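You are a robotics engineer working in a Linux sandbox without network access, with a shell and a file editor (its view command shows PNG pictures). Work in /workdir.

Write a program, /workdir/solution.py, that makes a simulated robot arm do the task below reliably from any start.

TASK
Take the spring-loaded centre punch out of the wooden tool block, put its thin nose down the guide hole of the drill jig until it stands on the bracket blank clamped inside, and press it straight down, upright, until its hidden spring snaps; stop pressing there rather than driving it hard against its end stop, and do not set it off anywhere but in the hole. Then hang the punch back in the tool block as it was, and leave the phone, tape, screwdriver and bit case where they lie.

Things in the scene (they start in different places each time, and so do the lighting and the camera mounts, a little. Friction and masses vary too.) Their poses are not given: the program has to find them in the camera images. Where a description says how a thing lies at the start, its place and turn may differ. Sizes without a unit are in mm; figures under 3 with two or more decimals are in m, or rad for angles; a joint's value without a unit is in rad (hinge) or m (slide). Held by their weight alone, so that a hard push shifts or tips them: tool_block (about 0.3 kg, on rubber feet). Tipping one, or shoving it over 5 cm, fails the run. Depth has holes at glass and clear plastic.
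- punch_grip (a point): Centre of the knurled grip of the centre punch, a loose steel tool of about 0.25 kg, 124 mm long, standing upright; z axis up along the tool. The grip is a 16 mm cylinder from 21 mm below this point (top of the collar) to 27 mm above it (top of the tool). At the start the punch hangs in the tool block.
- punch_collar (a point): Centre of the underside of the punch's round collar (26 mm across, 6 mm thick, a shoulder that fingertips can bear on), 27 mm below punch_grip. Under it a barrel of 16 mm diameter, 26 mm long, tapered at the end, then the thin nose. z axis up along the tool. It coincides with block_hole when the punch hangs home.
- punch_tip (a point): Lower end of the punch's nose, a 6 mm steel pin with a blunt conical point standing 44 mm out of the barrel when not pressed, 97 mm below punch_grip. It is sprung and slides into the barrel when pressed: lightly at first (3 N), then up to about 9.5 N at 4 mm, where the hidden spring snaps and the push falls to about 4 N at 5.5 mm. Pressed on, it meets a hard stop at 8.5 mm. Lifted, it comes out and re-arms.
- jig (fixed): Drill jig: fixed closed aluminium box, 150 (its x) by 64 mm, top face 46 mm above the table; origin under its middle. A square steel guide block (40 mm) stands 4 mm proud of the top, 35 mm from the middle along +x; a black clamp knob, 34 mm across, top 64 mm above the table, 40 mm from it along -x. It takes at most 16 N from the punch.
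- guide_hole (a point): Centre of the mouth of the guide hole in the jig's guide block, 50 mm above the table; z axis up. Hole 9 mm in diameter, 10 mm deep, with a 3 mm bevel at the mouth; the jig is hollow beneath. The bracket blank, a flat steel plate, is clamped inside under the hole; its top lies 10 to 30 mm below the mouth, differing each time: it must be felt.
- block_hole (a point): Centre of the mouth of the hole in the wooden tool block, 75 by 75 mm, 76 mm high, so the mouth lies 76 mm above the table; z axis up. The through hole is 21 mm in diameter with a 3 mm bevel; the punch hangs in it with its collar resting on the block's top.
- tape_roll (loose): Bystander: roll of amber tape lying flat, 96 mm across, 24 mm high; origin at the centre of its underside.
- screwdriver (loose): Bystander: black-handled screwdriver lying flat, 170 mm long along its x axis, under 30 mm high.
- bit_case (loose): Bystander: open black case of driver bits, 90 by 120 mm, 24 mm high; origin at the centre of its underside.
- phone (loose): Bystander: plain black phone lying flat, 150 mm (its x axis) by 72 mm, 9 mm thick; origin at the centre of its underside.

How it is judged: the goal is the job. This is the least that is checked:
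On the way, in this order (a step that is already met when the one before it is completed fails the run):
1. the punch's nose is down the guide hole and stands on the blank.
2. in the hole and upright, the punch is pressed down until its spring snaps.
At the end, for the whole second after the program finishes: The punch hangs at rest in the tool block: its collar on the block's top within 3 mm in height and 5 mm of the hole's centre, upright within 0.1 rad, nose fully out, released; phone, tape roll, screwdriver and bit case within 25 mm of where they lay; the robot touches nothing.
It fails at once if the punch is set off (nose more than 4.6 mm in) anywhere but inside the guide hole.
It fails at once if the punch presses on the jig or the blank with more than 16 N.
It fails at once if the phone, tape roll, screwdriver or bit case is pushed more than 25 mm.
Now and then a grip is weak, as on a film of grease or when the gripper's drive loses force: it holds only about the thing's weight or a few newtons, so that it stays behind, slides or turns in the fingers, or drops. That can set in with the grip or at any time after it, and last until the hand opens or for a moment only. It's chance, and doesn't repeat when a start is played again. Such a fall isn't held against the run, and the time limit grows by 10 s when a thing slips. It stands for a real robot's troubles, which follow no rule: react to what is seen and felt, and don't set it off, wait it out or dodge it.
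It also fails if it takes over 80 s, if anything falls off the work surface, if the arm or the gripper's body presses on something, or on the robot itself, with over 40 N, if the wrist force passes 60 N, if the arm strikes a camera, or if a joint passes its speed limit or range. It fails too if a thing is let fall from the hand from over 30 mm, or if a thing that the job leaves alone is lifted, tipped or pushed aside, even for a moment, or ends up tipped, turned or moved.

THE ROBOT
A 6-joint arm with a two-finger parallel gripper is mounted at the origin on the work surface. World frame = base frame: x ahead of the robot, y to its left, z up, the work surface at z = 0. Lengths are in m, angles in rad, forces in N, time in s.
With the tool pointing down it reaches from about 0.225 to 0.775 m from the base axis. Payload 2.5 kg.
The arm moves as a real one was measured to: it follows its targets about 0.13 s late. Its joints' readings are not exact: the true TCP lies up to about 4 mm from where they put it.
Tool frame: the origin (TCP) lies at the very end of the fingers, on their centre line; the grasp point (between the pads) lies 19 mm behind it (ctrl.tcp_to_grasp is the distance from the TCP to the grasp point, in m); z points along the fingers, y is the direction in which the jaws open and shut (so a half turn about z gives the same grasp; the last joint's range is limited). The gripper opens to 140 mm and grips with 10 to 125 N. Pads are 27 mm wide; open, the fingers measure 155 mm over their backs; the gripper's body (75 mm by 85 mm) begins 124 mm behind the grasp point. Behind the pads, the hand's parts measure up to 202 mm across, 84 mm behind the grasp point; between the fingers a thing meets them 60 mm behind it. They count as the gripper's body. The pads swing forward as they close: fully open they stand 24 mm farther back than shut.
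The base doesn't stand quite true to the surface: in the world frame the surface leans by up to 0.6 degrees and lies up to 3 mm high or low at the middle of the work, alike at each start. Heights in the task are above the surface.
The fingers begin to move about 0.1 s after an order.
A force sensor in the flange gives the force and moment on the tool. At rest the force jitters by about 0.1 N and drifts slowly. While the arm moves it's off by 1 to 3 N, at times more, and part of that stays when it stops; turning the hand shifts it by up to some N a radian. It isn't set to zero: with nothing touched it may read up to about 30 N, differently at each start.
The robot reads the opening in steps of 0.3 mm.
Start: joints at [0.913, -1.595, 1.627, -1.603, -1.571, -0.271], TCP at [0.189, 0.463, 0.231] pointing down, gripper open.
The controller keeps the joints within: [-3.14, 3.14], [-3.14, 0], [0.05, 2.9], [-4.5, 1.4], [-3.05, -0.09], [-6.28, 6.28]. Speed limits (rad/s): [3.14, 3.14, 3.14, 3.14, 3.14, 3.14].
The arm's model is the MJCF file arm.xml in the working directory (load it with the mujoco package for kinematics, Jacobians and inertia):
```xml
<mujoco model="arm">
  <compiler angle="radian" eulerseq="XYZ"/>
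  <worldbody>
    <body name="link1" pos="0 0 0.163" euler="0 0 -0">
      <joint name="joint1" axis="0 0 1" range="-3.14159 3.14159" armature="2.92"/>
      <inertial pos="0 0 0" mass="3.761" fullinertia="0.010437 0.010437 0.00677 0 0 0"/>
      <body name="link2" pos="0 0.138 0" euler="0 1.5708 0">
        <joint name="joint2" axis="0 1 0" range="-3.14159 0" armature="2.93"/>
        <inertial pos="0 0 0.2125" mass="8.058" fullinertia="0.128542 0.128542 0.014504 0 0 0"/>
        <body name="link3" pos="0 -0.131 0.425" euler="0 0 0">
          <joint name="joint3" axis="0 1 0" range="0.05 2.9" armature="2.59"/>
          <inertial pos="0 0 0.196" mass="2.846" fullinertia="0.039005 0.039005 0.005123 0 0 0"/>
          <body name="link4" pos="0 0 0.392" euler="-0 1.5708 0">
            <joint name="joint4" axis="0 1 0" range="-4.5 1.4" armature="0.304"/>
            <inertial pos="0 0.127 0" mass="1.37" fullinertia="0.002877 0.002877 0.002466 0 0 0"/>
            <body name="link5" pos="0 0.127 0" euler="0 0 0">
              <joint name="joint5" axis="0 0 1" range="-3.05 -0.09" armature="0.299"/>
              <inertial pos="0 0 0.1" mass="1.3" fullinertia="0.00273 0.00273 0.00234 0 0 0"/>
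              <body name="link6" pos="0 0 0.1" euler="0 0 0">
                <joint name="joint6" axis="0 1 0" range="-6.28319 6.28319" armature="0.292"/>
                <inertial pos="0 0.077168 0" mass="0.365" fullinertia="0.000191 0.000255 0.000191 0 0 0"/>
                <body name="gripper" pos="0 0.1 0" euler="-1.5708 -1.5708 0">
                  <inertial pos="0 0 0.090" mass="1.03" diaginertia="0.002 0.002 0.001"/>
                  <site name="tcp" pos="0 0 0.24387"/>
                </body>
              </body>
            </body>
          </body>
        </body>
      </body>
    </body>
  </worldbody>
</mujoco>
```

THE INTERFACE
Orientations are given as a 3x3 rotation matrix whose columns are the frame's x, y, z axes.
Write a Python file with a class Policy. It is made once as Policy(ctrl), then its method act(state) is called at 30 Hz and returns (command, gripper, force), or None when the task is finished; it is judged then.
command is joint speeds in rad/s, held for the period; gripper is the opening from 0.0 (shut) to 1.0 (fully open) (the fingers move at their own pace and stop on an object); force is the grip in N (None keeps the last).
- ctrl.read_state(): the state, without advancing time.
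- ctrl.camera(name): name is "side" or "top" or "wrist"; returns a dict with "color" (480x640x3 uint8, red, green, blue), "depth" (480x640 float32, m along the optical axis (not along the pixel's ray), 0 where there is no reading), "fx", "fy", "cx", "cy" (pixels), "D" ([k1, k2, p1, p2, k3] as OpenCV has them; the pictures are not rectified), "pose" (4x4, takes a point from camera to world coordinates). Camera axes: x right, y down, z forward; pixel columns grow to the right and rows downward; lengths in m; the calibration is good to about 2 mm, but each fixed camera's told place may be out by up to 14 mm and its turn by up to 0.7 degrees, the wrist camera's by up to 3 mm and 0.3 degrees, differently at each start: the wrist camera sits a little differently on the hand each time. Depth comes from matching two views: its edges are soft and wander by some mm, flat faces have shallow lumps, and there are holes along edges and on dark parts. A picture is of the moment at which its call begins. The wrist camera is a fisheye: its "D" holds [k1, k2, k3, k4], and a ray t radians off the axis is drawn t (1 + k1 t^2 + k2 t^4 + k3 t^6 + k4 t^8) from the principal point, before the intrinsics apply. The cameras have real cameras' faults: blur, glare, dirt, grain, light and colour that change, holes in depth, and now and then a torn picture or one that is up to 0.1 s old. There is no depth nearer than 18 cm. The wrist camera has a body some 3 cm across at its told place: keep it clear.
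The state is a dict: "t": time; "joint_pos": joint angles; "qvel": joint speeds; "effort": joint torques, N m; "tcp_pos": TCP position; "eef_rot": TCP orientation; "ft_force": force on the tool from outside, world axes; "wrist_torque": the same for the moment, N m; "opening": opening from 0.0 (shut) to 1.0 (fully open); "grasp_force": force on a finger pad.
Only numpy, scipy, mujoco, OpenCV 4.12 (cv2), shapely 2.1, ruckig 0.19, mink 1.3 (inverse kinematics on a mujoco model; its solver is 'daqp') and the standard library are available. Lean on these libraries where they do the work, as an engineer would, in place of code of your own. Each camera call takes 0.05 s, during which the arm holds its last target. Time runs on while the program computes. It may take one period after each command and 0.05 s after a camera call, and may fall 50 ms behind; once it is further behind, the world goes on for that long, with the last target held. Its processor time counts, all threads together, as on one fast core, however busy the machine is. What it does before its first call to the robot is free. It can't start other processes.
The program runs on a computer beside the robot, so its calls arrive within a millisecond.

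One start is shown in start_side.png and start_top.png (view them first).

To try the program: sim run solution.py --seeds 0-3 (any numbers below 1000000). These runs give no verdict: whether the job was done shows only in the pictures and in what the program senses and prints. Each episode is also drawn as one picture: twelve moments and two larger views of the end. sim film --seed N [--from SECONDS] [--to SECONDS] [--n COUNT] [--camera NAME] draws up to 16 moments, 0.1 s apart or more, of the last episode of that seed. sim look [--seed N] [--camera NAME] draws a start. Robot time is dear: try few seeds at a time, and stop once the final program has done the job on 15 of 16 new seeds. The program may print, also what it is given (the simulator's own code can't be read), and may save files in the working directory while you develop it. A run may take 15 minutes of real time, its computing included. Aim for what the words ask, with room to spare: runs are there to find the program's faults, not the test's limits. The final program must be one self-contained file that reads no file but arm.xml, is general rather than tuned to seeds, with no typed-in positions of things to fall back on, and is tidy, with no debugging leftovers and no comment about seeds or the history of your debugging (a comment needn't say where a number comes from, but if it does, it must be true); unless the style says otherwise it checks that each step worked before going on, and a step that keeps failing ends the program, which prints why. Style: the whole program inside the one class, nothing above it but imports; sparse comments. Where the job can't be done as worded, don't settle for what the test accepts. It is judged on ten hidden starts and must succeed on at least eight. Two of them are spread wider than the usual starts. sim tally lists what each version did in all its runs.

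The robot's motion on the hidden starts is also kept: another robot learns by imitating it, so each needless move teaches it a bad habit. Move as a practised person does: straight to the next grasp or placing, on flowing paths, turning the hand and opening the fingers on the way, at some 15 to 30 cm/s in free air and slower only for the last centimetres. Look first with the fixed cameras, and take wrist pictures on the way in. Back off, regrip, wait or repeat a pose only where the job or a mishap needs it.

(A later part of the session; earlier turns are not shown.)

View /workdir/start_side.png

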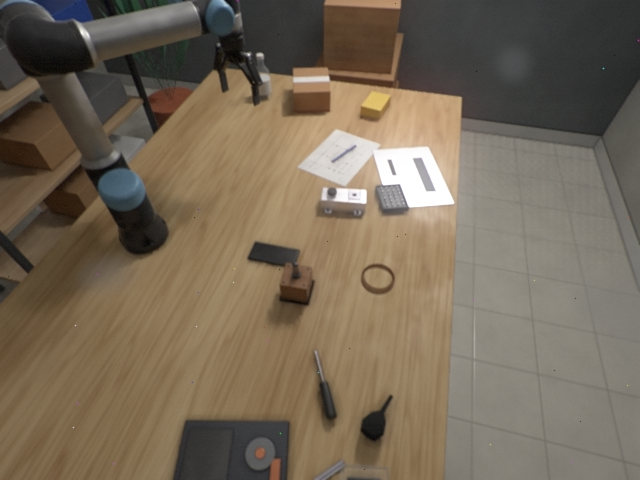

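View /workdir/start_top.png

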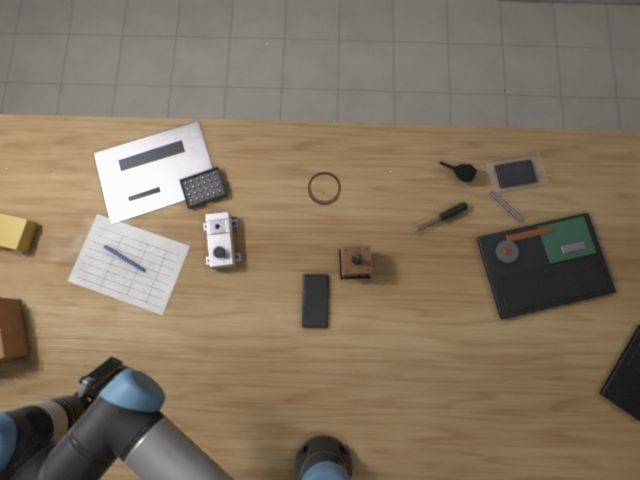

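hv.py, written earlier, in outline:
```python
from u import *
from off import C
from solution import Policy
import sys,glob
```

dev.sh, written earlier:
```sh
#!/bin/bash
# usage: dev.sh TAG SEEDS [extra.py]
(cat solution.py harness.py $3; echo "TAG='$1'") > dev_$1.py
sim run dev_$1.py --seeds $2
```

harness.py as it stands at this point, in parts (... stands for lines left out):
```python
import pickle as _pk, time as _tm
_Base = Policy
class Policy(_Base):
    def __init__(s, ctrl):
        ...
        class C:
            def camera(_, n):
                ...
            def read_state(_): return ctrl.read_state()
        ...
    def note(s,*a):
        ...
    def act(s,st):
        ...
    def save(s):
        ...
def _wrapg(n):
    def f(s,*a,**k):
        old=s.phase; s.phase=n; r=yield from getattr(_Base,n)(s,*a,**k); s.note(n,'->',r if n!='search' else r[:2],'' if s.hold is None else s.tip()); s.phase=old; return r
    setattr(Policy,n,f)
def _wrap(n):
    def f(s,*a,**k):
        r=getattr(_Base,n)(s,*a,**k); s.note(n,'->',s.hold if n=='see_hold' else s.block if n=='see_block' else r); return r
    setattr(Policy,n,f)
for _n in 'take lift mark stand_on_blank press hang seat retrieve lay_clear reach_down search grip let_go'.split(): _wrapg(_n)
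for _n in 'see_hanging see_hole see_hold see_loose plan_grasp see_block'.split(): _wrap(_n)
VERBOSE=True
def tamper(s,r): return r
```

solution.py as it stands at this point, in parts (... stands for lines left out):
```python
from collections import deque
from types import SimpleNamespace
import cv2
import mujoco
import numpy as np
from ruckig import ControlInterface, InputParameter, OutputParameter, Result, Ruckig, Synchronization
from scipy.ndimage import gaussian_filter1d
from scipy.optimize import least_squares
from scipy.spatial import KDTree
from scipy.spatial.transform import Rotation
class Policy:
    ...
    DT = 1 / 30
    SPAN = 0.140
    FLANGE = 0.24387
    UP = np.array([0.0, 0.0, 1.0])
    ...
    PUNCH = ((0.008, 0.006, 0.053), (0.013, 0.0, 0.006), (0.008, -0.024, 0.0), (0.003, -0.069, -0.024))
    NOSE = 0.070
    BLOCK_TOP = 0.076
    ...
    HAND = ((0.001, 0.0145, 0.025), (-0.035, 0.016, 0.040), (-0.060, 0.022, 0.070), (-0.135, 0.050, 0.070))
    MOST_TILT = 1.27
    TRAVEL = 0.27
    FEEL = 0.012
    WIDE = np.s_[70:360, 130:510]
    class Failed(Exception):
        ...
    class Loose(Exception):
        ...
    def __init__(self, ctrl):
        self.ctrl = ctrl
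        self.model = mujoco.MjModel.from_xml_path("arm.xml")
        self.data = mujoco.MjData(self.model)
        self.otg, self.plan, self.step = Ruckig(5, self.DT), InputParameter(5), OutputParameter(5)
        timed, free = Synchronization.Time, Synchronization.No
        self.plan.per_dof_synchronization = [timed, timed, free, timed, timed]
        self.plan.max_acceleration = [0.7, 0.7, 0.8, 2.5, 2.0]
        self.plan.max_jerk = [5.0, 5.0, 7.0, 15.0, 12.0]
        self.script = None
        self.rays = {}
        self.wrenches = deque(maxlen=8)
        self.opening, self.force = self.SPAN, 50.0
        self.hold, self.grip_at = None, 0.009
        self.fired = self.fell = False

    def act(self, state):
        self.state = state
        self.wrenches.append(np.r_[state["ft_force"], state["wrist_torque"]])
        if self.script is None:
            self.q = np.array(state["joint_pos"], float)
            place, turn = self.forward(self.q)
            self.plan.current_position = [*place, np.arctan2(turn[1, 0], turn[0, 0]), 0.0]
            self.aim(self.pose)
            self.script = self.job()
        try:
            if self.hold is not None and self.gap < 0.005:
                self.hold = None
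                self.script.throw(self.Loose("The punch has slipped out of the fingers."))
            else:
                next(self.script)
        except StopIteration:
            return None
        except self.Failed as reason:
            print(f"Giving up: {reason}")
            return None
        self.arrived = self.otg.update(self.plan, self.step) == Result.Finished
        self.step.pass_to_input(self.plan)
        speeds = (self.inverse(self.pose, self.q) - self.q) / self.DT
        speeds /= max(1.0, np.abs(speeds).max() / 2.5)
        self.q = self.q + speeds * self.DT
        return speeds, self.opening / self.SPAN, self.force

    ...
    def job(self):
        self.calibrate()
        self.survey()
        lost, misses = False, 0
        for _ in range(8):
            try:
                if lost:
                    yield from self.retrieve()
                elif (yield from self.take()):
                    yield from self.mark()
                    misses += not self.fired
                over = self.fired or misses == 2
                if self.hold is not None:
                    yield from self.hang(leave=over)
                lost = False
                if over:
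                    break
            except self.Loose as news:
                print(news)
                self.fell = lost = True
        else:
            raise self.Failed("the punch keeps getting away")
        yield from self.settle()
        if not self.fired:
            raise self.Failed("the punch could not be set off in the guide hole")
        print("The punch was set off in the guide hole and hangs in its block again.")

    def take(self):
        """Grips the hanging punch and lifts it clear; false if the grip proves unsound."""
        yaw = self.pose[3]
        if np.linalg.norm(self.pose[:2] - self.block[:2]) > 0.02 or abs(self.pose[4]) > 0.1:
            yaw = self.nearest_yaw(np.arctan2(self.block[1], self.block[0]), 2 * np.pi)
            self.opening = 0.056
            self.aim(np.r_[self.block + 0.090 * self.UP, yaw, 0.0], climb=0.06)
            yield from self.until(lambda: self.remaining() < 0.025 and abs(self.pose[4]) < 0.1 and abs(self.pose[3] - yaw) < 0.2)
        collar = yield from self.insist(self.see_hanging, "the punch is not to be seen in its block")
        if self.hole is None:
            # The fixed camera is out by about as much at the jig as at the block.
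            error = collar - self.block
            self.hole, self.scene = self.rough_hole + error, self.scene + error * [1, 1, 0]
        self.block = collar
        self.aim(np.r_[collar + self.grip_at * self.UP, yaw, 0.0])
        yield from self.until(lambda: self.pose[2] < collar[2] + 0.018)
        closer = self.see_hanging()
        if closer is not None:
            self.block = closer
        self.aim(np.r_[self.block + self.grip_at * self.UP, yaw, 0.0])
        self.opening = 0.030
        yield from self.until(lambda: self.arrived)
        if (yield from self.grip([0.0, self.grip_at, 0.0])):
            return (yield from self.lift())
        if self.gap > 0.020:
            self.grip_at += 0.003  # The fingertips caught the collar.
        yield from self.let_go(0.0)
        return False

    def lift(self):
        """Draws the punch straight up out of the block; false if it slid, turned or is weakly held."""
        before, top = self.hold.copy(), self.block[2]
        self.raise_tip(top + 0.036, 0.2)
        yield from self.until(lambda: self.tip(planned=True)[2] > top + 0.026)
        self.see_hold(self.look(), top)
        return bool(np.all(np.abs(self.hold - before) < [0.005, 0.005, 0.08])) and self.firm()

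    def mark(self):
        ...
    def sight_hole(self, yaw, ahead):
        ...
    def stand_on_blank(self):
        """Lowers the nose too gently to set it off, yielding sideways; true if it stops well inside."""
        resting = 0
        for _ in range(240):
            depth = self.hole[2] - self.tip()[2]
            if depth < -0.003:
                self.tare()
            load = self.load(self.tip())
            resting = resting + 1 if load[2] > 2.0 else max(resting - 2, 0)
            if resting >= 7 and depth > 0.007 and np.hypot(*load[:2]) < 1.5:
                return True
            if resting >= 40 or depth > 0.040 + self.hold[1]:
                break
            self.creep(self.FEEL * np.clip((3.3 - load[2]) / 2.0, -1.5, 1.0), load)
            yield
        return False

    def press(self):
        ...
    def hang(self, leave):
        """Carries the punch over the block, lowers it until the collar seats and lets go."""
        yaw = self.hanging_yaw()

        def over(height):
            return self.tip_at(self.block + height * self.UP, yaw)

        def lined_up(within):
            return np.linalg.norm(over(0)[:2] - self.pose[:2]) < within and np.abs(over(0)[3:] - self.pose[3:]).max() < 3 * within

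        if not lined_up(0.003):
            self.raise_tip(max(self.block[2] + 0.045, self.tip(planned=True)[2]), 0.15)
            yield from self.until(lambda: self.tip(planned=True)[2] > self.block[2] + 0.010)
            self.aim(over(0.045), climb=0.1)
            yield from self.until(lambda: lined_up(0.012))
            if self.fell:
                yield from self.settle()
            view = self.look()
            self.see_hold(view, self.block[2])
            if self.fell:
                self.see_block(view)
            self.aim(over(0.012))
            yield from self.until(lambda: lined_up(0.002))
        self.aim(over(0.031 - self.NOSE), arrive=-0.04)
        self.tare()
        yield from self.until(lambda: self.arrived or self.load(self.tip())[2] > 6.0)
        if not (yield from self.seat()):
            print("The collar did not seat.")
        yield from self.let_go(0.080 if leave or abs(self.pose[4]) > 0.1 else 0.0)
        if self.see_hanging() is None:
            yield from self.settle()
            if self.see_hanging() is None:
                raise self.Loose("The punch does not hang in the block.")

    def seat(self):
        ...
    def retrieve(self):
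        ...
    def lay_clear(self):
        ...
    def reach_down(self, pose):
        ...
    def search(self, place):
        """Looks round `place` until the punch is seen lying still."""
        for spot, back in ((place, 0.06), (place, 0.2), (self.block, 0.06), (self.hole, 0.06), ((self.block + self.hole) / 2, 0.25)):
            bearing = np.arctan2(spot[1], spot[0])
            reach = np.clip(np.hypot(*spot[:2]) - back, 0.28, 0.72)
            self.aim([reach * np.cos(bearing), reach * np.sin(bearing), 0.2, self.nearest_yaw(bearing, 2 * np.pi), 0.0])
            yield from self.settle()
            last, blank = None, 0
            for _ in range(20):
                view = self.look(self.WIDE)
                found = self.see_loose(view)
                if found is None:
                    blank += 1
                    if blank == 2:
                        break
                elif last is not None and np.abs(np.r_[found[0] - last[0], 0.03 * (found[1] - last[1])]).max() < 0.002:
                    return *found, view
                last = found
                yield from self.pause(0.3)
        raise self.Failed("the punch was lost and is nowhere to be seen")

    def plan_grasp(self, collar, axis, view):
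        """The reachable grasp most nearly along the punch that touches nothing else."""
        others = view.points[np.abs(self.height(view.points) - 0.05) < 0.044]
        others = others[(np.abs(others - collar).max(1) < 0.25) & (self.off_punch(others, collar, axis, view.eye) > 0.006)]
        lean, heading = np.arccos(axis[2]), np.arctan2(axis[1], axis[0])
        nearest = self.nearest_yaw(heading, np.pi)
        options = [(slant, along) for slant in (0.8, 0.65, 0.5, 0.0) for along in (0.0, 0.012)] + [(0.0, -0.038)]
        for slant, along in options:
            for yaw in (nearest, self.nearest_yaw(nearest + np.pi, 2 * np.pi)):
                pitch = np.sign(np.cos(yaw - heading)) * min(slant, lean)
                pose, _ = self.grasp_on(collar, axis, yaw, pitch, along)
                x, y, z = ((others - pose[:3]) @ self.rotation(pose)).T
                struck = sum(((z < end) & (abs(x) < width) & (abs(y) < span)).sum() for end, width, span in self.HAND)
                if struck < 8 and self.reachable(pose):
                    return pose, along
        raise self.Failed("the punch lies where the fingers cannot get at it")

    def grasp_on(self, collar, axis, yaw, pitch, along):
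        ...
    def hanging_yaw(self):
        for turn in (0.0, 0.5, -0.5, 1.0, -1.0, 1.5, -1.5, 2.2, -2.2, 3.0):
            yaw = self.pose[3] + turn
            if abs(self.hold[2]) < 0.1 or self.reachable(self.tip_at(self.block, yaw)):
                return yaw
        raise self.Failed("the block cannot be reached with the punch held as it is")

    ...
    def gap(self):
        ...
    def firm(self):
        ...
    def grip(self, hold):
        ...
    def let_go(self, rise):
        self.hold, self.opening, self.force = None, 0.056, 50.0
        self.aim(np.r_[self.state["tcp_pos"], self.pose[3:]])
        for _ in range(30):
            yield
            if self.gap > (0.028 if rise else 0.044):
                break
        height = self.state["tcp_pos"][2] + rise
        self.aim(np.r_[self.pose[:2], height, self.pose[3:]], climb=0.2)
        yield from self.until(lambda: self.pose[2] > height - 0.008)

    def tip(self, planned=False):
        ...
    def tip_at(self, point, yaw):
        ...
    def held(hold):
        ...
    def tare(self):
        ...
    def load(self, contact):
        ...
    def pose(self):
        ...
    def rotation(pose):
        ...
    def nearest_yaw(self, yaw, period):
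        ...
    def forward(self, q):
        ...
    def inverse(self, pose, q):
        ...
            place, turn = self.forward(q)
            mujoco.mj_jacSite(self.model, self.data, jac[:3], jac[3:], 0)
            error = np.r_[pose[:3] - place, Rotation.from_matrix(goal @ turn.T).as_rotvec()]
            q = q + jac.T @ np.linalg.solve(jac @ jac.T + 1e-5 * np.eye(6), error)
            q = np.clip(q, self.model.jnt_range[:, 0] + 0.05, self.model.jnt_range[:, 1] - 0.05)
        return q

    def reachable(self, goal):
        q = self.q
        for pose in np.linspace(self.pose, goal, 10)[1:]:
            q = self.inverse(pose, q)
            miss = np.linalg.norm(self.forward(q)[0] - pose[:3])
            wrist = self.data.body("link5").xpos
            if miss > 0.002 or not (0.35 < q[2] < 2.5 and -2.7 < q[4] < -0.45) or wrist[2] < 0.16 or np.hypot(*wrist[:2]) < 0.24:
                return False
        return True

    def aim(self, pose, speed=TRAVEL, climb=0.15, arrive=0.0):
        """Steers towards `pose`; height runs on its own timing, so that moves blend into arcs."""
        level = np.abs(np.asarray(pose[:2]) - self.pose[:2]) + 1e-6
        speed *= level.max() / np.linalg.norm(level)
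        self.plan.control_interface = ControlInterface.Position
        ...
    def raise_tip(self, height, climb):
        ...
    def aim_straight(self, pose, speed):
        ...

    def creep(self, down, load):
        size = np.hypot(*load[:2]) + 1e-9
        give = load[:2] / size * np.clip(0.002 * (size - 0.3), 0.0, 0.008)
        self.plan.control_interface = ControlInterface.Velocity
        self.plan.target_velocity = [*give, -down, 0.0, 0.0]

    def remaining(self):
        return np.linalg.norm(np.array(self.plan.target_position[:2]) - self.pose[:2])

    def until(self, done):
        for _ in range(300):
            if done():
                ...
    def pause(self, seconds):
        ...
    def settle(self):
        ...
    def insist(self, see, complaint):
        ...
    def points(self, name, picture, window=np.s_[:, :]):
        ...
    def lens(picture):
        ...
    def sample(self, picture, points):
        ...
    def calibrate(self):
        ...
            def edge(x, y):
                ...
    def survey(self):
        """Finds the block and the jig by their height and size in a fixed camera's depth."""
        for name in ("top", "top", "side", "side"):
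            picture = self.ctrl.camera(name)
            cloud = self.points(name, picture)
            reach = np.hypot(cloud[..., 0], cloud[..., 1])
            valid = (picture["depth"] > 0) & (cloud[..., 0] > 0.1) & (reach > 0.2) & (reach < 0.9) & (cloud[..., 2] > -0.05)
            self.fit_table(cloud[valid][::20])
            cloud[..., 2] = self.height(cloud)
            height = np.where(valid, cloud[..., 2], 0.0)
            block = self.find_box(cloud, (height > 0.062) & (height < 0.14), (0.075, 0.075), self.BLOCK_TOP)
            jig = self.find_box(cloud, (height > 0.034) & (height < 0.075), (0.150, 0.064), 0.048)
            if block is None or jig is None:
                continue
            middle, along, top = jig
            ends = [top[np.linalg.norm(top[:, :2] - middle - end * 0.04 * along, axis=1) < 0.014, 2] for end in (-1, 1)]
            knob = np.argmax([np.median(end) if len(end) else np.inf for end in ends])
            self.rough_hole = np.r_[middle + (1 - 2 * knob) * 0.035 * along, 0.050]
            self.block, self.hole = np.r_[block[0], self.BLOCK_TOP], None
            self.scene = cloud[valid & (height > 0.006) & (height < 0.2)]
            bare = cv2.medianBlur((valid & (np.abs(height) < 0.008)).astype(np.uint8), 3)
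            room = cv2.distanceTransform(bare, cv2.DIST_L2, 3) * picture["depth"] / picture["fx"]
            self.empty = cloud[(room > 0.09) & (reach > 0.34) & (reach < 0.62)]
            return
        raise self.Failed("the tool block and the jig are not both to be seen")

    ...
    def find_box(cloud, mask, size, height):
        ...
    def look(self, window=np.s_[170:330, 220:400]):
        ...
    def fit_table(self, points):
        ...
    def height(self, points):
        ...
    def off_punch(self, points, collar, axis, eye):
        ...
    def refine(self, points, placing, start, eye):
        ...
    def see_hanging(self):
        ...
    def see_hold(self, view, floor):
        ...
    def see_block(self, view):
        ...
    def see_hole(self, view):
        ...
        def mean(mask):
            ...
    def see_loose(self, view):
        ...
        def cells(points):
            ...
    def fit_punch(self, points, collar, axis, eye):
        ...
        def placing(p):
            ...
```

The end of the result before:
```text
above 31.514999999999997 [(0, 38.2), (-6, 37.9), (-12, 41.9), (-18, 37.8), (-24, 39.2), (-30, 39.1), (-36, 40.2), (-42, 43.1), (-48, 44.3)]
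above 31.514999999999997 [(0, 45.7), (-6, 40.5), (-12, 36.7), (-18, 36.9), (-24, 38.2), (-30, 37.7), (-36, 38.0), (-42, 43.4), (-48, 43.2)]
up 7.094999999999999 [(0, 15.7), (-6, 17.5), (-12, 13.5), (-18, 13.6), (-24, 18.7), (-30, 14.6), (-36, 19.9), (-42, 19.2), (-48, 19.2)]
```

```bash
cd /workdir; sed -i 's/HAND = .*/HAND = ((0.001, 0.0145, 0.025), (-0.035, 0.0145, 0.030), (-0.052, 0.022, 0.070), (-0.135, 0.050, 0.070))/' solution.py; ./dev.sh m 5-7 t_mid.py | grep -v see_hanging
```

```text
seed 5: ran (21.85 s)
  peaks (forces smoothed over 0.04 s; joint_speed as a share of its limit): {'wrist_N': 5.73, 'joint_speed': 0.36}
  printed:
    4.30 grip -> True [ 0.5036 -0.195   0.004 ]
    5.05 see_hold -> [0.    0.009 0.   ]
    5.05 lift -> True [ 0.5037 -0.1952  0.0915]
    5.05 take -> True [ 0.5037 -0.1952  0.0915]
    The punch has slipped out of the fingers.
    7.47 see_loose -> (array([0.4121, 0.0127, 0.0075]), array([ 0.9674, -0.2265,  0.113 ]))
    7.82 see_loose -> (array([0.4405, 0.0063, 0.0106]), array([-0.9667,  0.2305, -0.1114]))
    8.17 see_loose -> (array([0.4407, 0.006 , 0.0105]), array([-0.9665,  0.2261, -0.1215]))
    8.17 search -> (array([0.4407, 0.006 , 0.0105]), array([-0.9665,  0.2261, -0.1215])) 
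    8.17 plan_grasp -> (array([ 0.4195,  0.0109,  0.0044, -0.2298, -0.    ]), 0.0)
    11.45 reach_down -> True 
    11.72 grip -> True [ 0.5082 -0.0102  0.0191]
    16.48 reach_down -> True [ 0.3066 -0.1753  0.0206]
    17.28 let_go -> None 
    17.28 lay_clear -> None 
    The punch was moved to where it can be gripped at a slant.
    20.20 see_loose -> (array([ 0.3262, -0.1091,  0.0094]), array([ 0.2536,  0.9637, -0.0836]))
    20.55 see_loose -> (array([ 0.3262, -0.1089,  0.0093]), array([ 0.2518,  0.9639, -0.0861]))
    20.55 search -> (array([ 0.3262, -0.1089,  0.0093]), array([ 0.2518,  0.9639, -0.0861])) 
    Giving up: the punch lies where the fingers cannot get at it
    saved m_46_8 shift [-0.002  0.    -0.   ] maxcpu 0.142
seed 6: ran (41.35 s)
  peaks (forces smoothed over 0.04 s; joint_speed as a share of its limit): {'wrist_N': 8.03, 'joint_speed': 0.56}
  printed:
    3.20 grip -> True [0.6073 0.3192 0.0102]
    3.95 see_hold -> [0.    0.009 0.   ]
    3.95 lift -> True [0.6075 0.3193 0.0977]
    3.95 take -> True [0.6075 0.3193 0.0977]
    The punch has slipped out of the fingers.
    6.60 see_loose -> (array([0.6365, 0.0746, 0.0155]), array([ 0.1277, -0.9856, -0.111 ]))
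    6.95 see_loose -> (array([0.6368, 0.0748, 0.0152]), array([ 0.1198, -0.9863, -0.1135]))
    6.95 search -> (array([0.6368, 0.0748, 0.0152]), array([ 0.1198, -0.9863, -0.1135])) 
    6.95 plan_grasp -> (array([ 0.639 ,  0.0563,  0.0153, -1.45  ,  0.8   ]), 0.0)
    11.40 reach_down -> True 
    11.67 grip -> True [0.6297 0.1414 0.0259]
    The punch has moved 5 mm in the fingers.
    12.85 see_hold -> [-0.0151  0.0112  0.9444]
    12.85 retrieve -> None [0.6299 0.1406 0.2051]
    15.80 see_hold -> [-0.0151  0.0112  0.9444]
    15.80 see_block -> [0.6073 0.3192 0.08  ]
    18.13 seat -> True [0.6071 0.3209 0.0091]
    18.93 let_go -> None 
    The punch does not hang in the block.
    22.30 see_loose -> None
    22.65 see_loose -> None
    23.83 see_loose -> (array([0.6079, 0.3184, 0.0803]), array([ 0.0086, -0.0243,  0.9997]))
    24.18 see_loose -> (array([0.6085, 0.3178, 0.08  ]), array([-0.005 , -0.0016,  1.    ]))
    24.18 search -> (array([0.6085, 0.3178, 0.08  ]), array([-0.005 , -0.0016,  1.    ])) 
    24.18 retrieve -> None 
    26.38 grip -> True [0.6076 0.3177 0.0103]
    27.13 see_hold -> [0.    0.009 0.   ]
    27.13 lift -> True [0.6077 0.3179 0.0978]
    27.13 take -> True [0.6077 0.3179 0.0978]
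    29.55 see_hold -> [0.    0.009 0.   ]
    29.55 see_hole -> [ 0.6683 -0.2466  0.0516]
    30.03 see_hold -> [0.    0.009 0.   ]
    30.03 see_hole -> [ 0.6692 -0.2458  0.0516]
    32.47 stand_on_blank -> True [ 0.6691 -0.2458  0.0396]
    33.43 press -> 10.34422966520414 [ 0.6687 -0.2458  0.0359]
    34.05 see_hold -> [0.    0.009 0.   ]
    34.05 mark -> None [ 0.6685 -0.2456  0.094 ]
    36.87 see_hold -> [0.    0.009 0.   ]
    36.87 see_block -> [0.6074 0.3208 0.0799]
    38.90 seat -> True [0.6073 0.3208 0.0103]
    39.70 let_go -> None 
    39.75 hang -> None 
    The punch was set off in the guide hole and hangs in its block again.
    saved m_66_-25 shift [ 0.0005 -0.0003  0.    ] maxcpu 0.136
seed 7: ran (39.42 s, 0.05 s of it while the program computed)
  peaks (forces smoothed over 0.04 s; joint_speed as a share of its limit): {'wrist_N': 12.62, 'joint_speed': 0.79}
  printed:
    4.50 grip -> True [ 0.5976 -0.2142  0.0062]
    5.25 see_hold -> [0.    0.009 0.   ]
    5.25 lift -> True [ 0.5978 -0.2142  0.0937]
    5.25 take -> True [ 0.5978 -0.2142  0.0937]
    The punch has slipped out of the fingers.
    7.87 see_loose -> (array([0.5149, 0.0176, 0.0127]), array([-0.3085,  0.9467, -0.0929]))
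    8.22 see_loose -> (array([0.5154, 0.0167, 0.0126]), array([-0.3146,  0.9449, -0.0905]))
    8.22 search -> (array([0.5154, 0.0167, 0.0126]), array([-0.3146,  0.9449, -0.0905])) 
    8.22 plan_grasp -> (array([ 0.5095,  0.0344,  0.0129, -1.2494, -0.8   ]), 0.0)
    12.33 reach_down -> True 
    12.60 grip -> True [ 0.5362 -0.0496  0.019 ]
    13.78 see_hold -> [ 0.0127  0.0137 -0.8614]
    13.78 retrieve -> None [ 0.5363 -0.0493  0.193 ]
    16.63 see_hold -> [ 0.0127  0.0137 -0.8614]
    16.63 see_block -> [ 0.5976 -0.2141  0.076 ]
    24.13 seat -> False [ 0.6028 -0.2241  0.5165]
    The collar did not seat.
    26.73 let_go -> None 
    The punch does not hang in the block.
    29.95 see_loose -> None
    30.30 see_loose -> None
    31.52 see_loose -> None
    31.87 see_loose -> None
    32.85 see_loose -> None
    33.20 see_loose -> None
    35.72 see_loose -> None
    36.07 see_loose -> None
    37.72 see_loose -> None
    38.07 see_loose -> None
    Giving up: the punch was lost and is nowhere to be seen
    saved m_42_30 shift [0.0009 0.0014 0.    ] maxcpu 0.149
seed 5 drawn, picture: /workdir/pics/film_24_5.png
seed 6 drawn, picture: /workdir/pics/film_24_6.png
seed 7 drawn, picture: /workdir/pics/film_24_7.png
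3 run
```

```bash
cd /workdir; python - <<'E'
from hv import *
D,c,p=load('d/m_46_8.pkl'); c.p={'wrist':D['pics'][-1]['p']}; v=p.look(p.WIDE); col,ax=p.see_loose(v); p.q=D['log'][-1]['st']['joint_pos']; p.plan.current_position=list(D['log'][-1]['pose'])
o=v.points[abs(p.height(v.points)-.05)<.044]; o=o[(abs(o-col).max(1)<.25)&(p.off_punch(o,col,ax,v.eye)>.006)]
h=np.arctan2(ax[1],ax[0]); print(p.table,p.q)
for sl,al in((.8,0),(.5,0),(0,0)):
  for yaw in (p.nearest_yaw(h,np.pi),):
    pose,_=p.grasp_on(col,ax,yaw,np.sign(np.cos(yaw-h))*sl,al); L=(o-pose[:3])@p.rotation(pose); x,y,z=L.T
    K_=[((z<e)&(abs(x)<w)&(abs(y)<s)) for e,w,s in p.HAND]; q=p.q
    for P in np.linspace(p.pose,pose,10): q=p.inverse(P,q)
    print(sl,al,[k.sum() for k in K_],p.reachable(pose),pose,q,p.data.body('link5').xpos)
D,c,p=load('d/m_42_30.pkl')
L=[l for l in D['log'] if 15<l['st']['t']<20]; t=[l['st']['t'] for l in L]
cv2.imwrite('m.png',plot(t,[[l['st']['ft_force']-l['zero'][:3] for l in L],[l['st']['ft_force']-L[0]['st']['ft_force'] for l in L],[l['st']['wrist_torque']-l['zero'][3:] for l in L],[l['tip']-D['block'] for l in L],[l['cmd'][0] for l in L]]))
E
```

View /workdir/m.png

View /workdir/pics/film_24_7.png

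```text
[ 0.0094  0.0081 -0.0053] [-0.7541 -2.1797  2.0973 -1.4884 -1.5708 -0.4961]
0.8 0 [np.int64(0), np.int64(0), np.int64(0), np.int64(0)] False [ 0.3309 -0.0909  0.0098 -1.8263 -0.8   ] [ 0.0349 -1.4344  2.3318 -2.1815 -2.3286  1.976 ] [0.1805 0.0092 0.513 ]
0.5 0 [np.int64(0), np.int64(0), np.int64(0), np.int64(0)] False [ 0.3314 -0.0889  0.0066 -1.8263 -0.5   ] [-0.1736 -1.6284  2.404  -2.3018 -2.069   1.6641] [0.1895 0.0035 0.5166]
0 0 [np.int64(0), np.int64(0), np.int64(0), np.int64(0)] False [ 0.3318 -0.0876  0.0039 -1.8263 -0.    ] [-0.6593 -1.8164  2.4356 -2.19   -1.5708  1.167 ] [ 0.2051 -0.0061  0.5221]
```

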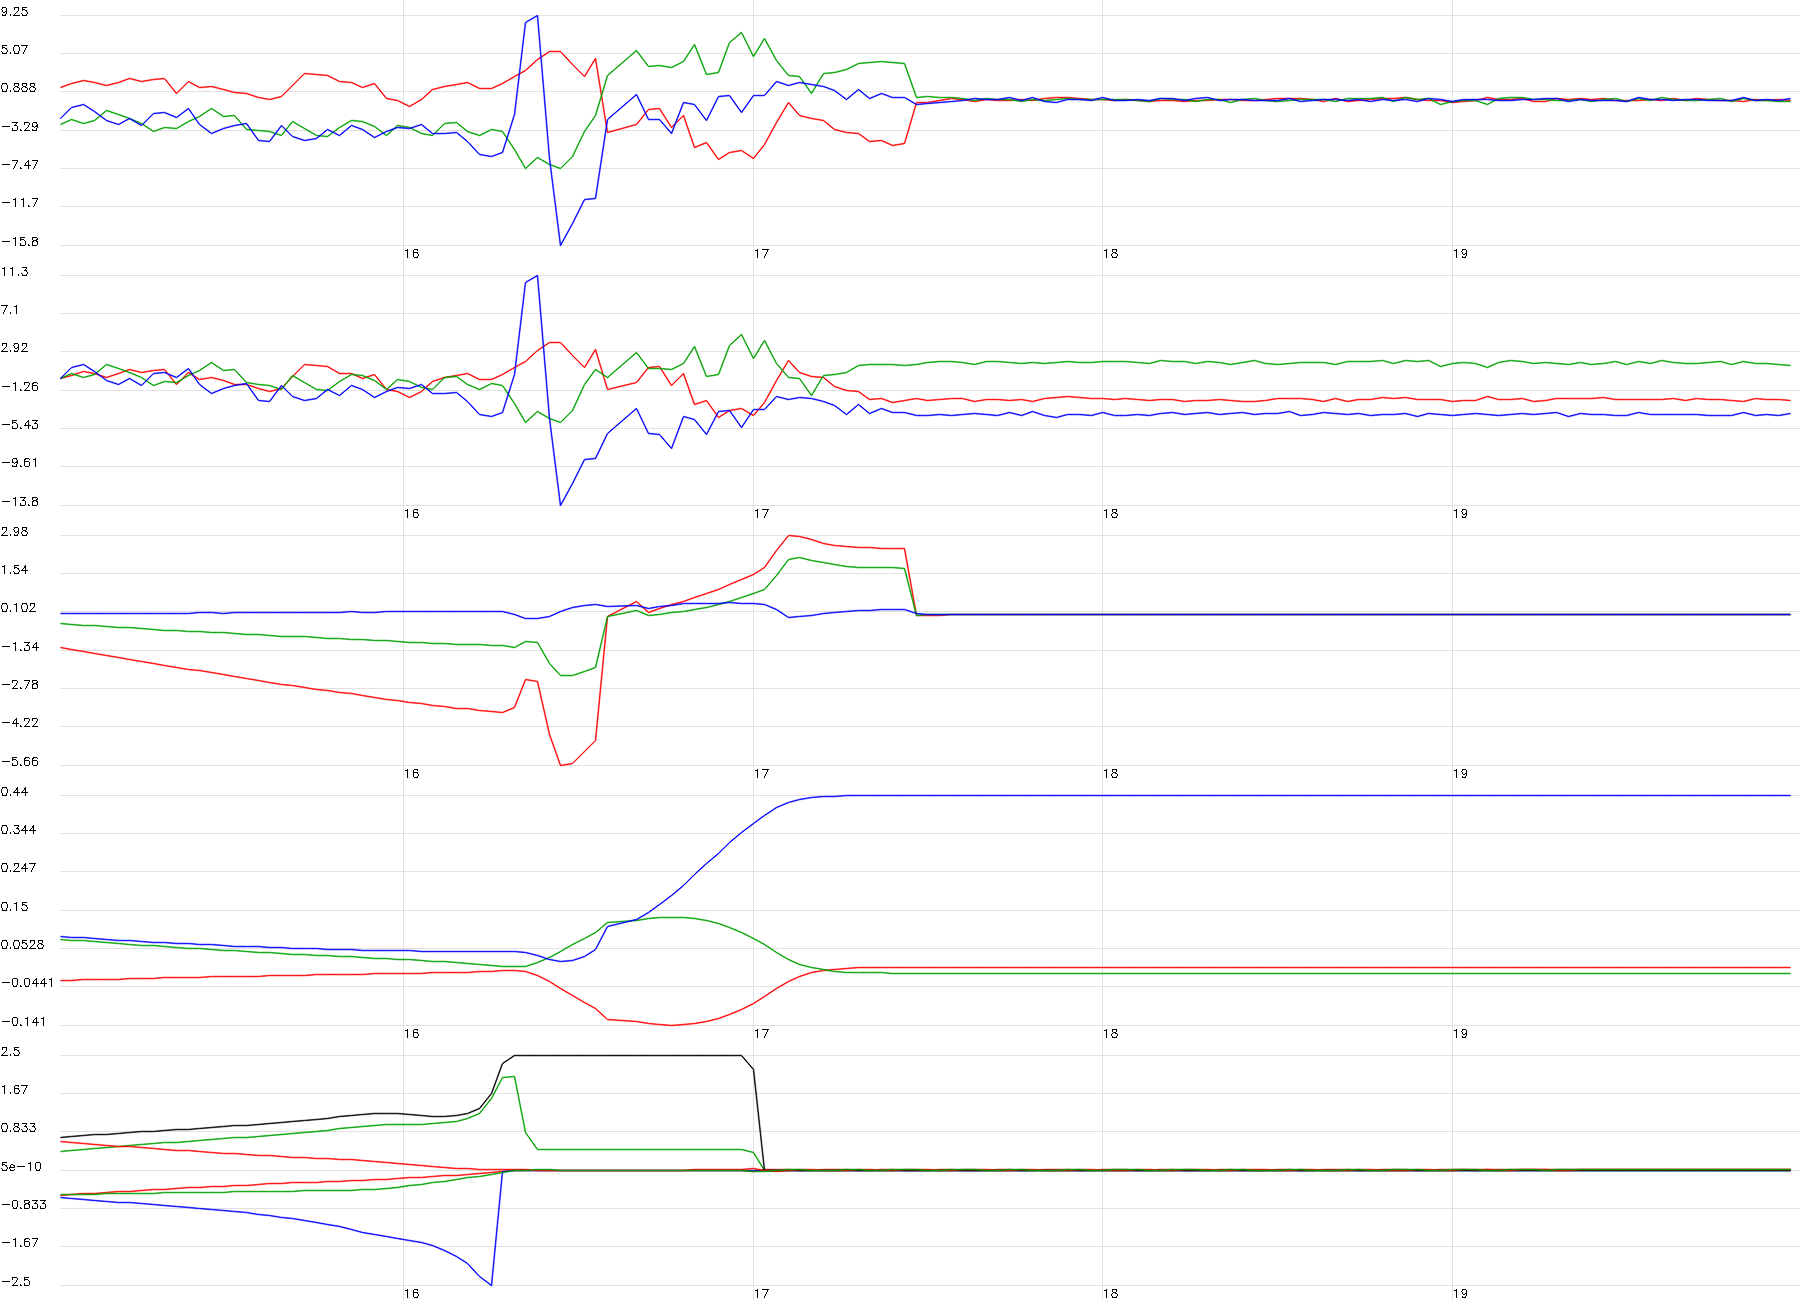

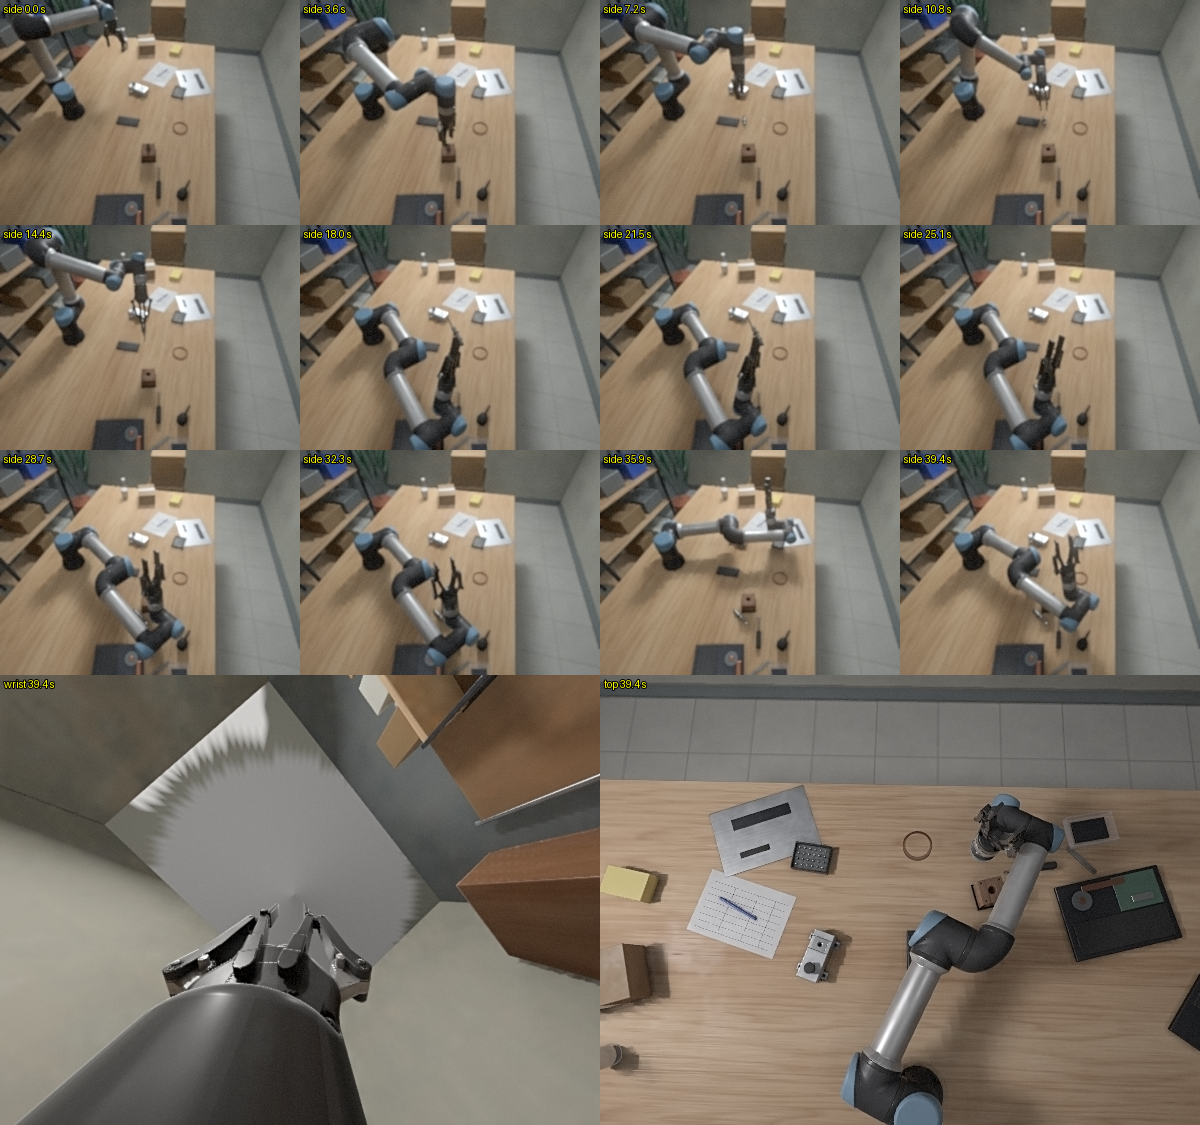

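```bash
cd /workdir; python - <<'E'
s=open('solution.py').read()
def rep(a,b,n=1):
    global s
    assert s.count(a)==n,(a,s.count(a))
    s=s.replace(a,b)
def sub(a,b,new):
    global s
    i=s.index(a); j=s.index(b,i); s=s[:i]+new+s[j:]
sub("        except StopIteration:","    # The job",'''            return self.advance(), self.opening / self.SPAN, self.force
        except StopIteration:
            return None
        except self.Failed as reason:
            print(f"Giving up: {reason}.")
            return None

''')
rep('''    def reachable(self, goal):
        q = self.q
        for pose in np.linspace(self.pose, goal, 10)[1:]:
            q = self.inverse(pose, q)
            miss = np.linalg.norm(self.forward(q)[0] - pose[:3])
            wrist = self.data.body("link5").xpos
            if miss > 0.002 or not (0.35 < q[2] < 2.5 and -2.7 < q[4] < -0.45) or wrist[2] < 0.16 or np.hypot(*wrist[:2]) < 0.24:
                return False
        return True
''','''    def reachable(self, *goals):
        """Whether the arm can pass through the poses without nearing a singularity, itself or the table."""
        q, way = self.q, [self.pose, *goals]
        for pose in np.vstack([np.linspace(a, b, 7)[1:] for a, b in zip(way, way[1:])]):
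            q = self.inverse(pose, q)
            miss = np.linalg.norm(self.forward(q)[0] - pose[:3])
            wrist = self.data.body("link5").xpos
            bent = 0.6 < q[2] < 2.55 and -2.75 < q[4] < -0.4
            if miss > 0.002 or not bent or wrist[2] < 0.16 or np.hypot(*wrist[:2]) < 0.19:
                return False
        return True

    def advance(self):
        """Moves the plan on by one period and returns the joint speeds that follow it."""
        self.arrived = self.otg.update(self.plan, self.step) == Result.Finished
        self.step.pass_to_input(self.plan)
        speeds = (self.inverse(self.pose, self.q) - self.q) / self.DT
        if np.abs(speeds).max() > 2.8:
            raise self.Failed("the arm cannot follow its path")
        self.q = self.q + speeds * self.DT
        return speeds
''')
rep('''            if abs(self.hold[2]) < 0.1 or self.reachable(self.tip_at(self.block, yaw)):''','''            high, low = (self.tip_at(self.block + height * self.UP, yaw) for height in (0.06, -self.NOSE))
            if abs(self.hold[2]) < 0.1 or self.reachable(high, low):''')
rep("self.reachable(pose):","self.reachable(np.r_[pose[:2], 0.21, pose[3:]], pose):")
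rep("(reach > 0.34) & (reach < 0.62)","(reach > 0.42) & (reach < 0.62)")
rep("back, 0.28, 0.72)","back, 0.32, 0.72)")
rep('''        if not (yield from self.seat()):
            print("The collar did not seat.")
        yield from self.let_go(0.080 if leave or abs(self.pose[4]) > 0.1 else 0.0)
''','''        if not (yield from self.seat()):
            raise self.Failed("the punch will not go down into its block")
        slanted = abs(self.pose[4]) > 0.1
        yield from self.let_go(0.080 if leave or slanted else 0.0)
        if slanted:
            self.aim(self.above_block())
            yield from self.until(lambda: self.arrived)
''')
rep('''            yaw = self.nearest_yaw(np.arctan2(self.block[1], self.block[0]), 2 * np.pi)
            self.opening = 0.056
            self.aim(np.r_[self.block + 0.090 * self.UP, yaw, 0.0], climb=0.06)
''','''            above = self.above_block()
            yaw, self.opening = above[3], 0.056
            self.aim(above, climb=0.06)
''')
rep('''    def lift(self):''','''    def above_block(self):
        yaw = self.nearest_yaw(np.arctan2(self.block[1], self.block[0]), 2 * np.pi)
        return np.r_[self.block + 0.090 * self.UP, yaw, 0.0]

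    def lift(self):''')
open('solution.py','w').write(s)
E
sed -n '/def hang(/,/def retrieve/p' solution.py
```

```text
    def hang(self, leave):
        """Carries the punch over the block, lowers it until the collar seats and lets go."""
        yaw = self.hanging_yaw()

        def over(height):
            return self.tip_at(self.block + height * self.UP, yaw)

        def lined_up(within):
            return np.linalg.norm(over(0)[:2] - self.pose[:2]) < within and np.abs(over(0)[3:] - self.pose[3:]).max() < 3 * within

        if not lined_up(0.003):
            self.raise_tip(max(self.block[2] + 0.045, self.tip(planned=True)[2]), 0.15)
            yield from self.until(lambda: self.tip(planned=True)[2] > self.block[2] + 0.010)
            self.aim(over(0.045), climb=0.1)
            yield from self.until(lambda: lined_up(0.012))
            if self.fell:
                yield from self.settle()
            view = self.look()
            self.see_hold(view, self.block[2])
            if self.fell:
                self.see_block(view)
            self.aim(over(0.012))
            yield from self.until(lambda: lined_up(0.002))
        self.aim(over(0.031 - self.NOSE), arrive=-0.04)
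        self.tare()
        yield from self.until(lambda: self.arrived or self.load(self.tip())[2] > 6.0)
        if not (yield from self.seat()):
            raise self.Failed("the punch will not go down into its block")
        slanted = abs(self.pose[4]) > 0.1
        yield from self.let_go(0.080 if leave or slanted else 0.0)
        if slanted:
            self.aim(self.above_block())
            yield from self.until(lambda: self.arrived)
        if self.see_hanging() is None:
            yield from self.settle()
            if self.see_hanging() is None:
                raise self.Loose("The punch does not hang in the block.")

    def seat(self):
        """Lowers the barrel into the block, yielding sideways, until the collar takes the weight."""
        resting = 0
        for _ in range(200):
            collar = self.tip() + self.NOSE * self.UP
            height = collar[2] - self.block[2]
            if height > 0.029 and abs(self.load(collar)[2]) < 4.0:
                self.tare()
            load = self.load(collar - min(height, 0.026) * self.UP)
            resting = resting + 1 if load[2] > 2.0 else 0
            if resting and height < 0.003:
                return True
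            if resting > 40 or height < -0.003 - self.hold[1]:
                break
            left = self.tip(planned=True)[2] + self.NOSE - self.block[2]
            speed = np.clip(7.0 * (left - 0.0015), 0.005, 0.04)
            self.creep(speed * np.clip((4.0 - load[2]) / 2.0, -0.5, 1.0), load * (height < 0.024))
            yield
        return False

    def retrieve(self):
```

```bash
cd /workdir; python - <<'E'
s=open('solution.py').read()
def rep(a,b,n=1):
    global s
    assert s.count(a)==n,(a,s.count(a))
    s=s.replace(a,b)
def sub(a,b,new):
    global s
    i=s.index(a); j=s.index(b,i); s=s[:i]+new+s[j:]
sub("    def hang(self","    def retrieve",'''    def hang(self, leave):
        """Carries the punch over the block, lowers it until the collar seats and lets go."""
        yaw = self.hanging_yaw()
        for _ in range(3):
            yield from self.line_up(yaw)
            if (yield from self.seat(yaw)):
                break
            print("The collar did not seat; lining up again.")
            self.unsure = True
        else:
            raise self.Failed("the punch will not go down into its block")
        slanted = abs(self.pose[4]) > 0.1
        yield from self.let_go(0.080 if leave or slanted else 0.0)
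        if slanted:
            self.aim(self.above_block())
            yield from self.until(lambda: self.arrived)
        if self.see_hanging() is None:
            yield from self.settle()
            if self.see_hanging() is None:
                raise self.Loose("The punch does not hang in the block.")

    def line_up(self, yaw):
        """Brings the punch upright over the block's hole."""
        def within(slack):
            error = self.tip_at(self.block, yaw) - self.pose
            return np.linalg.norm(error[:2]) < slack and np.abs(error[3:]).max() < 3 * slack

        if within(0.003) and not self.unsure:
            return
        self.raise_tip(max(self.block[2] + 0.045, self.tip(planned=True)[2]), 0.15)
        yield from self.until(lambda: self.tip(planned=True)[2] > self.block[2] + 0.010)
        self.aim(self.tip_at(self.block + 0.045 * self.UP, yaw), climb=0.1)
        yield from self.until(lambda: within(0.012))
        if self.unsure:
            yield from self.settle()
            self.see_block(self.look(self.WIDE))
        self.see_hold(self.look(), self.block[2])
        self.aim(self.tip_at(self.block + 0.012 * self.UP, yaw))
        yield from self.until(lambda: within(0.002))

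    def seat(self, yaw):
        """Lowers the barrel into the block, yielding sideways; true once the collar takes the weight."""
        def height(planned=False):
            return self.tip(planned)[2] + self.NOSE - self.block[2]

        self.aim(self.tip_at(self.block + (0.029 - self.NOSE) * self.UP, yaw), arrive=-0.03)
        self.tare()
        yield from self.until(lambda: self.arrived or self.load(self.tip())[2] > 6.0)
        resting = 0
        for tick in range(250):
            load = self.load(self.tip() + (self.NOSE - np.clip(height(), 0.0, 0.026)) * self.UP)
            if tick < 10 and load[2] < 4.0:
                self.tare()
                load[:] = 0.0
            if load[2] > 4.0 and self.plan.current_velocity[2] < -0.01:
                self.halt()
            resting = resting + 1 if load[2] > 2.0 else max(resting - 1, 0)
            if load[2] > 2.0 and height() < 0.003:
                return True
            if resting > 30 or height() < -0.003 - self.hold[1]:
                break
            speed = 0.005 if resting else np.clip(7.0 * (height(planned=True) - 0.0015), 0.005, 0.03)
            self.creep(speed * np.clip((4.0 - load[2]) / 2.0, -1.0, 1.0), load)
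            yield
        self.halt()
        self.see_hold(self.look(), self.block[2])
        return abs(height()) < 0.004

''')
rep("self.fired = self.fell = False","self.fired = self.unsure = False")
rep("self.fell = lost = True","self.unsure = lost = True")
rep("        self.block = collar\n","        self.block, self.unsure = collar, False\n")
rep('''    def remaining(self):''','''    def halt(self):
        """Stops where the hand is now, rather than where its lagging target has got to."""
        self.plan.current_position = [*self.state["tcp_pos"], *self.pose[3:]]
        self.plan.current_velocity = self.plan.current_acceleration = [0.0] * 5
        self.aim(self.pose)

    def remaining(self):''')
rep('''        self.aim(np.r_[self.state["tcp_pos"], self.pose[3:]])
''','''        self.halt()
''')
rep('''height = self.state["tcp_pos"][2] + rise''','''height = self.pose[2] + rise''')
rep('''        for _ in range(240):
            depth = self.hole[2] - self.tip()[2]
            if depth < -0.003:
''','''        for tick in range(270):
            depth = self.hole[2] - self.tip()[2]
            if tick < 12 or (depth < -0.003 and self.load(self.tip())[2] < 1.5):
''')
open('solution.py','w').write(s)
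E
sed -i 's/see_loose plan_grasp see_block/see_loose plan_grasp see_block hanging_yaw/' harness.py
./dev.sh m 5,7,8 t_mid.py | grep -v see_h
```

```text
seed 5: ran (47.63 s)
  peaks (forces smoothed over 0.04 s; joint_speed as a share of its limit): {'wrist_N': 8.31, 'joint_speed': 0.53}
  printed:
    4.30 grip -> True [ 0.5036 -0.195   0.004 ]
    5.05 lift -> True [ 0.5037 -0.1952  0.0915]
    5.05 take -> True [ 0.5037 -0.1952  0.0915]
    The punch has slipped out of the fingers.
    7.47 see_loose -> (array([0.4637, 0.0049, 0.0128]), array([-0.4423,  0.8838, -0.1525]))
    7.82 see_loose -> (array([0.4676, 0.0074, 0.0126]), array([-0.4581,  0.8775, -0.1422]))
    8.17 see_loose -> (array([0.4673, 0.0071, 0.0126]), array([-0.4741,  0.8687, -0.1434]))
    8.17 search -> (array([0.4673, 0.0071, 0.0126]), array([-0.4741,  0.8687, -0.1434])) 
    8.17 plan_grasp -> (array([ 0.4749, -0.007 ,  0.0114, -1.0712, -0.    ]), -0.038)
    12.12 reach_down -> True 
    12.38 grip -> True [ 0.5017 -0.0533  0.0236]
    16.22 reach_down -> True [0.6158 0.0797 0.0319]
    17.02 let_go -> None 
    17.02 lay_clear -> None 
    The punch was moved to where it can be gripped at a slant.
    19.87 see_loose -> (array([0.6029, 0.1483, 0.0121]), array([-0.1854,  0.9787, -0.0883]))
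    20.22 see_loose -> (array([0.6026, 0.1481, 0.0122]), array([-0.1944,  0.977 , -0.0879]))
    20.22 search -> (array([0.6026, 0.1481, 0.0122]), array([-0.1944,  0.977 , -0.0879])) 
    20.22 plan_grasp -> (array([ 0.599 ,  0.1664,  0.0124, -1.3744, -0.8   ]), 0.0)
    24.70 reach_down -> True 
    24.97 grip -> True [0.6143 0.0776 0.0195]
    26.15 retrieve -> None [0.6143 0.0777 0.1933]
    26.15 hanging_yaw -> -1.3772441931017636
    29.00 see_block -> [ 0.5045 -0.197   0.0736]
    31.15 seat -> True [ 0.5043 -0.1964  0.0048]
    31.95 let_go -> None 
    33.67 hang -> None 
    34.90 grip -> True [ 0.5044 -0.1976  0.0039]
    35.65 lift -> True [ 0.5046 -0.1979  0.0915]
    35.65 take -> True [ 0.5046 -0.1979  0.0915]
    39.98 stand_on_blank -> True [0.4673 0.0845 0.0361]
    40.92 press -> 10.965569576417414 [0.4669 0.0845 0.0323]
    41.53 mark -> None [0.4667 0.0845 0.0908]
    41.53 hanging_yaw -> -0.37236806901878416
    45.22 seat -> True [ 0.5042 -0.1975  0.004 ]
    45.98 let_go -> None 
    46.03 hang -> None 
    The punch was set off in the guide hole and hangs in its block again.
    saved m_46_8 shift [-0.002  0.    -0.   ] maxcpu 0.124
seed 7: ran (38.4 s)
  peaks (forces smoothed over 0.04 s; joint_speed as a share of its limit): {'wrist_N': 7.95, 'joint_speed': 0.59}
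  printed:
    4.50 grip -> True [ 0.5976 -0.2142  0.0062]
    5.25 lift -> True [ 0.5978 -0.2142  0.0937]
    5.25 take -> True [ 0.5978 -0.2142  0.0937]
    The punch has slipped out of the fingers.
    7.87 see_loose -> (array([0.5149, 0.0176, 0.0127]), array([-0.3085,  0.9467, -0.0929]))
    8.22 see_loose -> (array([0.5154, 0.0167, 0.0126]), array([-0.3146,  0.9449, -0.0905]))
    8.22 search -> (array([0.5154, 0.0167, 0.0126]), array([-0.3146,  0.9449, -0.0905])) 
    8.22 plan_grasp -> (array([ 0.5095,  0.0344,  0.0129, -1.2494, -0.8   ]), 0.0)
    12.33 reach_down -> True 
    12.60 grip -> True [ 0.5362 -0.0496  0.019 ]
    13.78 retrieve -> None [ 0.5363 -0.0493  0.193 ]
    13.78 hanging_yaw -> -1.7362876648889447
    16.63 see_block -> [ 0.5966 -0.2171  0.0755]
    18.78 seat -> True [ 0.5969 -0.2169  0.0066]
    19.58 let_go -> None 
    21.53 hang -> None 
    22.77 grip -> True [ 0.5968 -0.2162  0.0062]
    23.52 lift -> True [ 0.597  -0.2163  0.0937]
    23.52 take -> True [ 0.597  -0.2163  0.0937]
    29.75 stand_on_blank -> True [0.4224 0.3035 0.0278]
    30.68 press -> 10.667312983143349 [0.422  0.3034 0.024 ]
    31.33 mark -> None [0.4218 0.3033 0.0898]
    31.33 hanging_yaw -> -0.3489915552130747
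    35.95 seat -> True [ 0.5966 -0.2161  0.0063]
    36.75 let_go -> None 
    36.80 hang -> None 
    The punch was set off in the guide hole and hangs in its block again.
    saved m_42_30 shift [0.0009 0.0014 0.    ] maxcpu 0.137
seed 8: ran (37.83 s)
  peaks (forces smoothed over 0.04 s; joint_speed as a share of its limit): {'wrist_N': 8.02, 'joint_speed': 0.56}
  printed:
    3.23 grip -> True [0.5734 0.2301 0.0082]
    3.98 lift -> True [0.5736 0.2302 0.0957]
    3.98 take -> True [0.5736 0.2302 0.0957]
    The punch has slipped out of the fingers.
    6.67 see_loose -> (array([ 0.6218, -0.0197,  0.0138]), array([ 0.1628, -0.9812, -0.1035]))
    7.02 see_loose -> (array([ 0.6218, -0.0198,  0.014 ]), array([ 0.1622, -0.9824, -0.0924]))
    7.02 search -> (array([ 0.6218, -0.0198,  0.014 ]), array([ 0.1622, -0.9824, -0.0924])) 
    7.02 plan_grasp -> (array([ 0.6249, -0.0382,  0.0135, -1.4072,  0.8   ]), 0.0)
    11.33 reach_down -> True 
    11.60 grip -> True [0.6092 0.0476 0.0252]
    12.78 retrieve -> None [0.6092 0.0474 0.1997]
    12.78 hanging_yaw -> -1.383860886905962
    15.70 see_block -> [0.5733 0.2302 0.0779]
    The punch has moved 6 mm in the fingers.
    18.42 seat -> True [0.5727 0.2308 0.008 ]
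    19.22 let_go -> None 
    21.50 hang -> None 
    22.73 grip -> True [0.5745 0.2287 0.0083]
    23.48 lift -> True [0.5746 0.2289 0.0957]
    23.48 take -> True [0.5746 0.2289 0.0957]
    29.65 stand_on_blank -> True [ 0.6643 -0.2104  0.0223]
    30.45 press -> 10.31341451272367 [ 0.664  -0.2103  0.019 ]
    31.13 mark -> None [ 0.6637 -0.2101  0.0909]
    31.13 hanging_yaw -> 0.3817870361685845
    35.38 seat -> True [0.5742 0.2288 0.0083]
    36.18 let_go -> None 
    36.23 hang -> None 
    The punch was set off in the guide hole and hangs in its block again.
    saved m_66_-22 shift [0.0012 0.0014 0.    ] maxcpu 0.134
seed 5 drawn, picture: /workdir/pics/film_27_5.png
seed 7 drawn, picture: /workdir/pics/film_27_7.png
seed 8 drawn, picture: /workdir/pics/film_27_8.png
3 run
```

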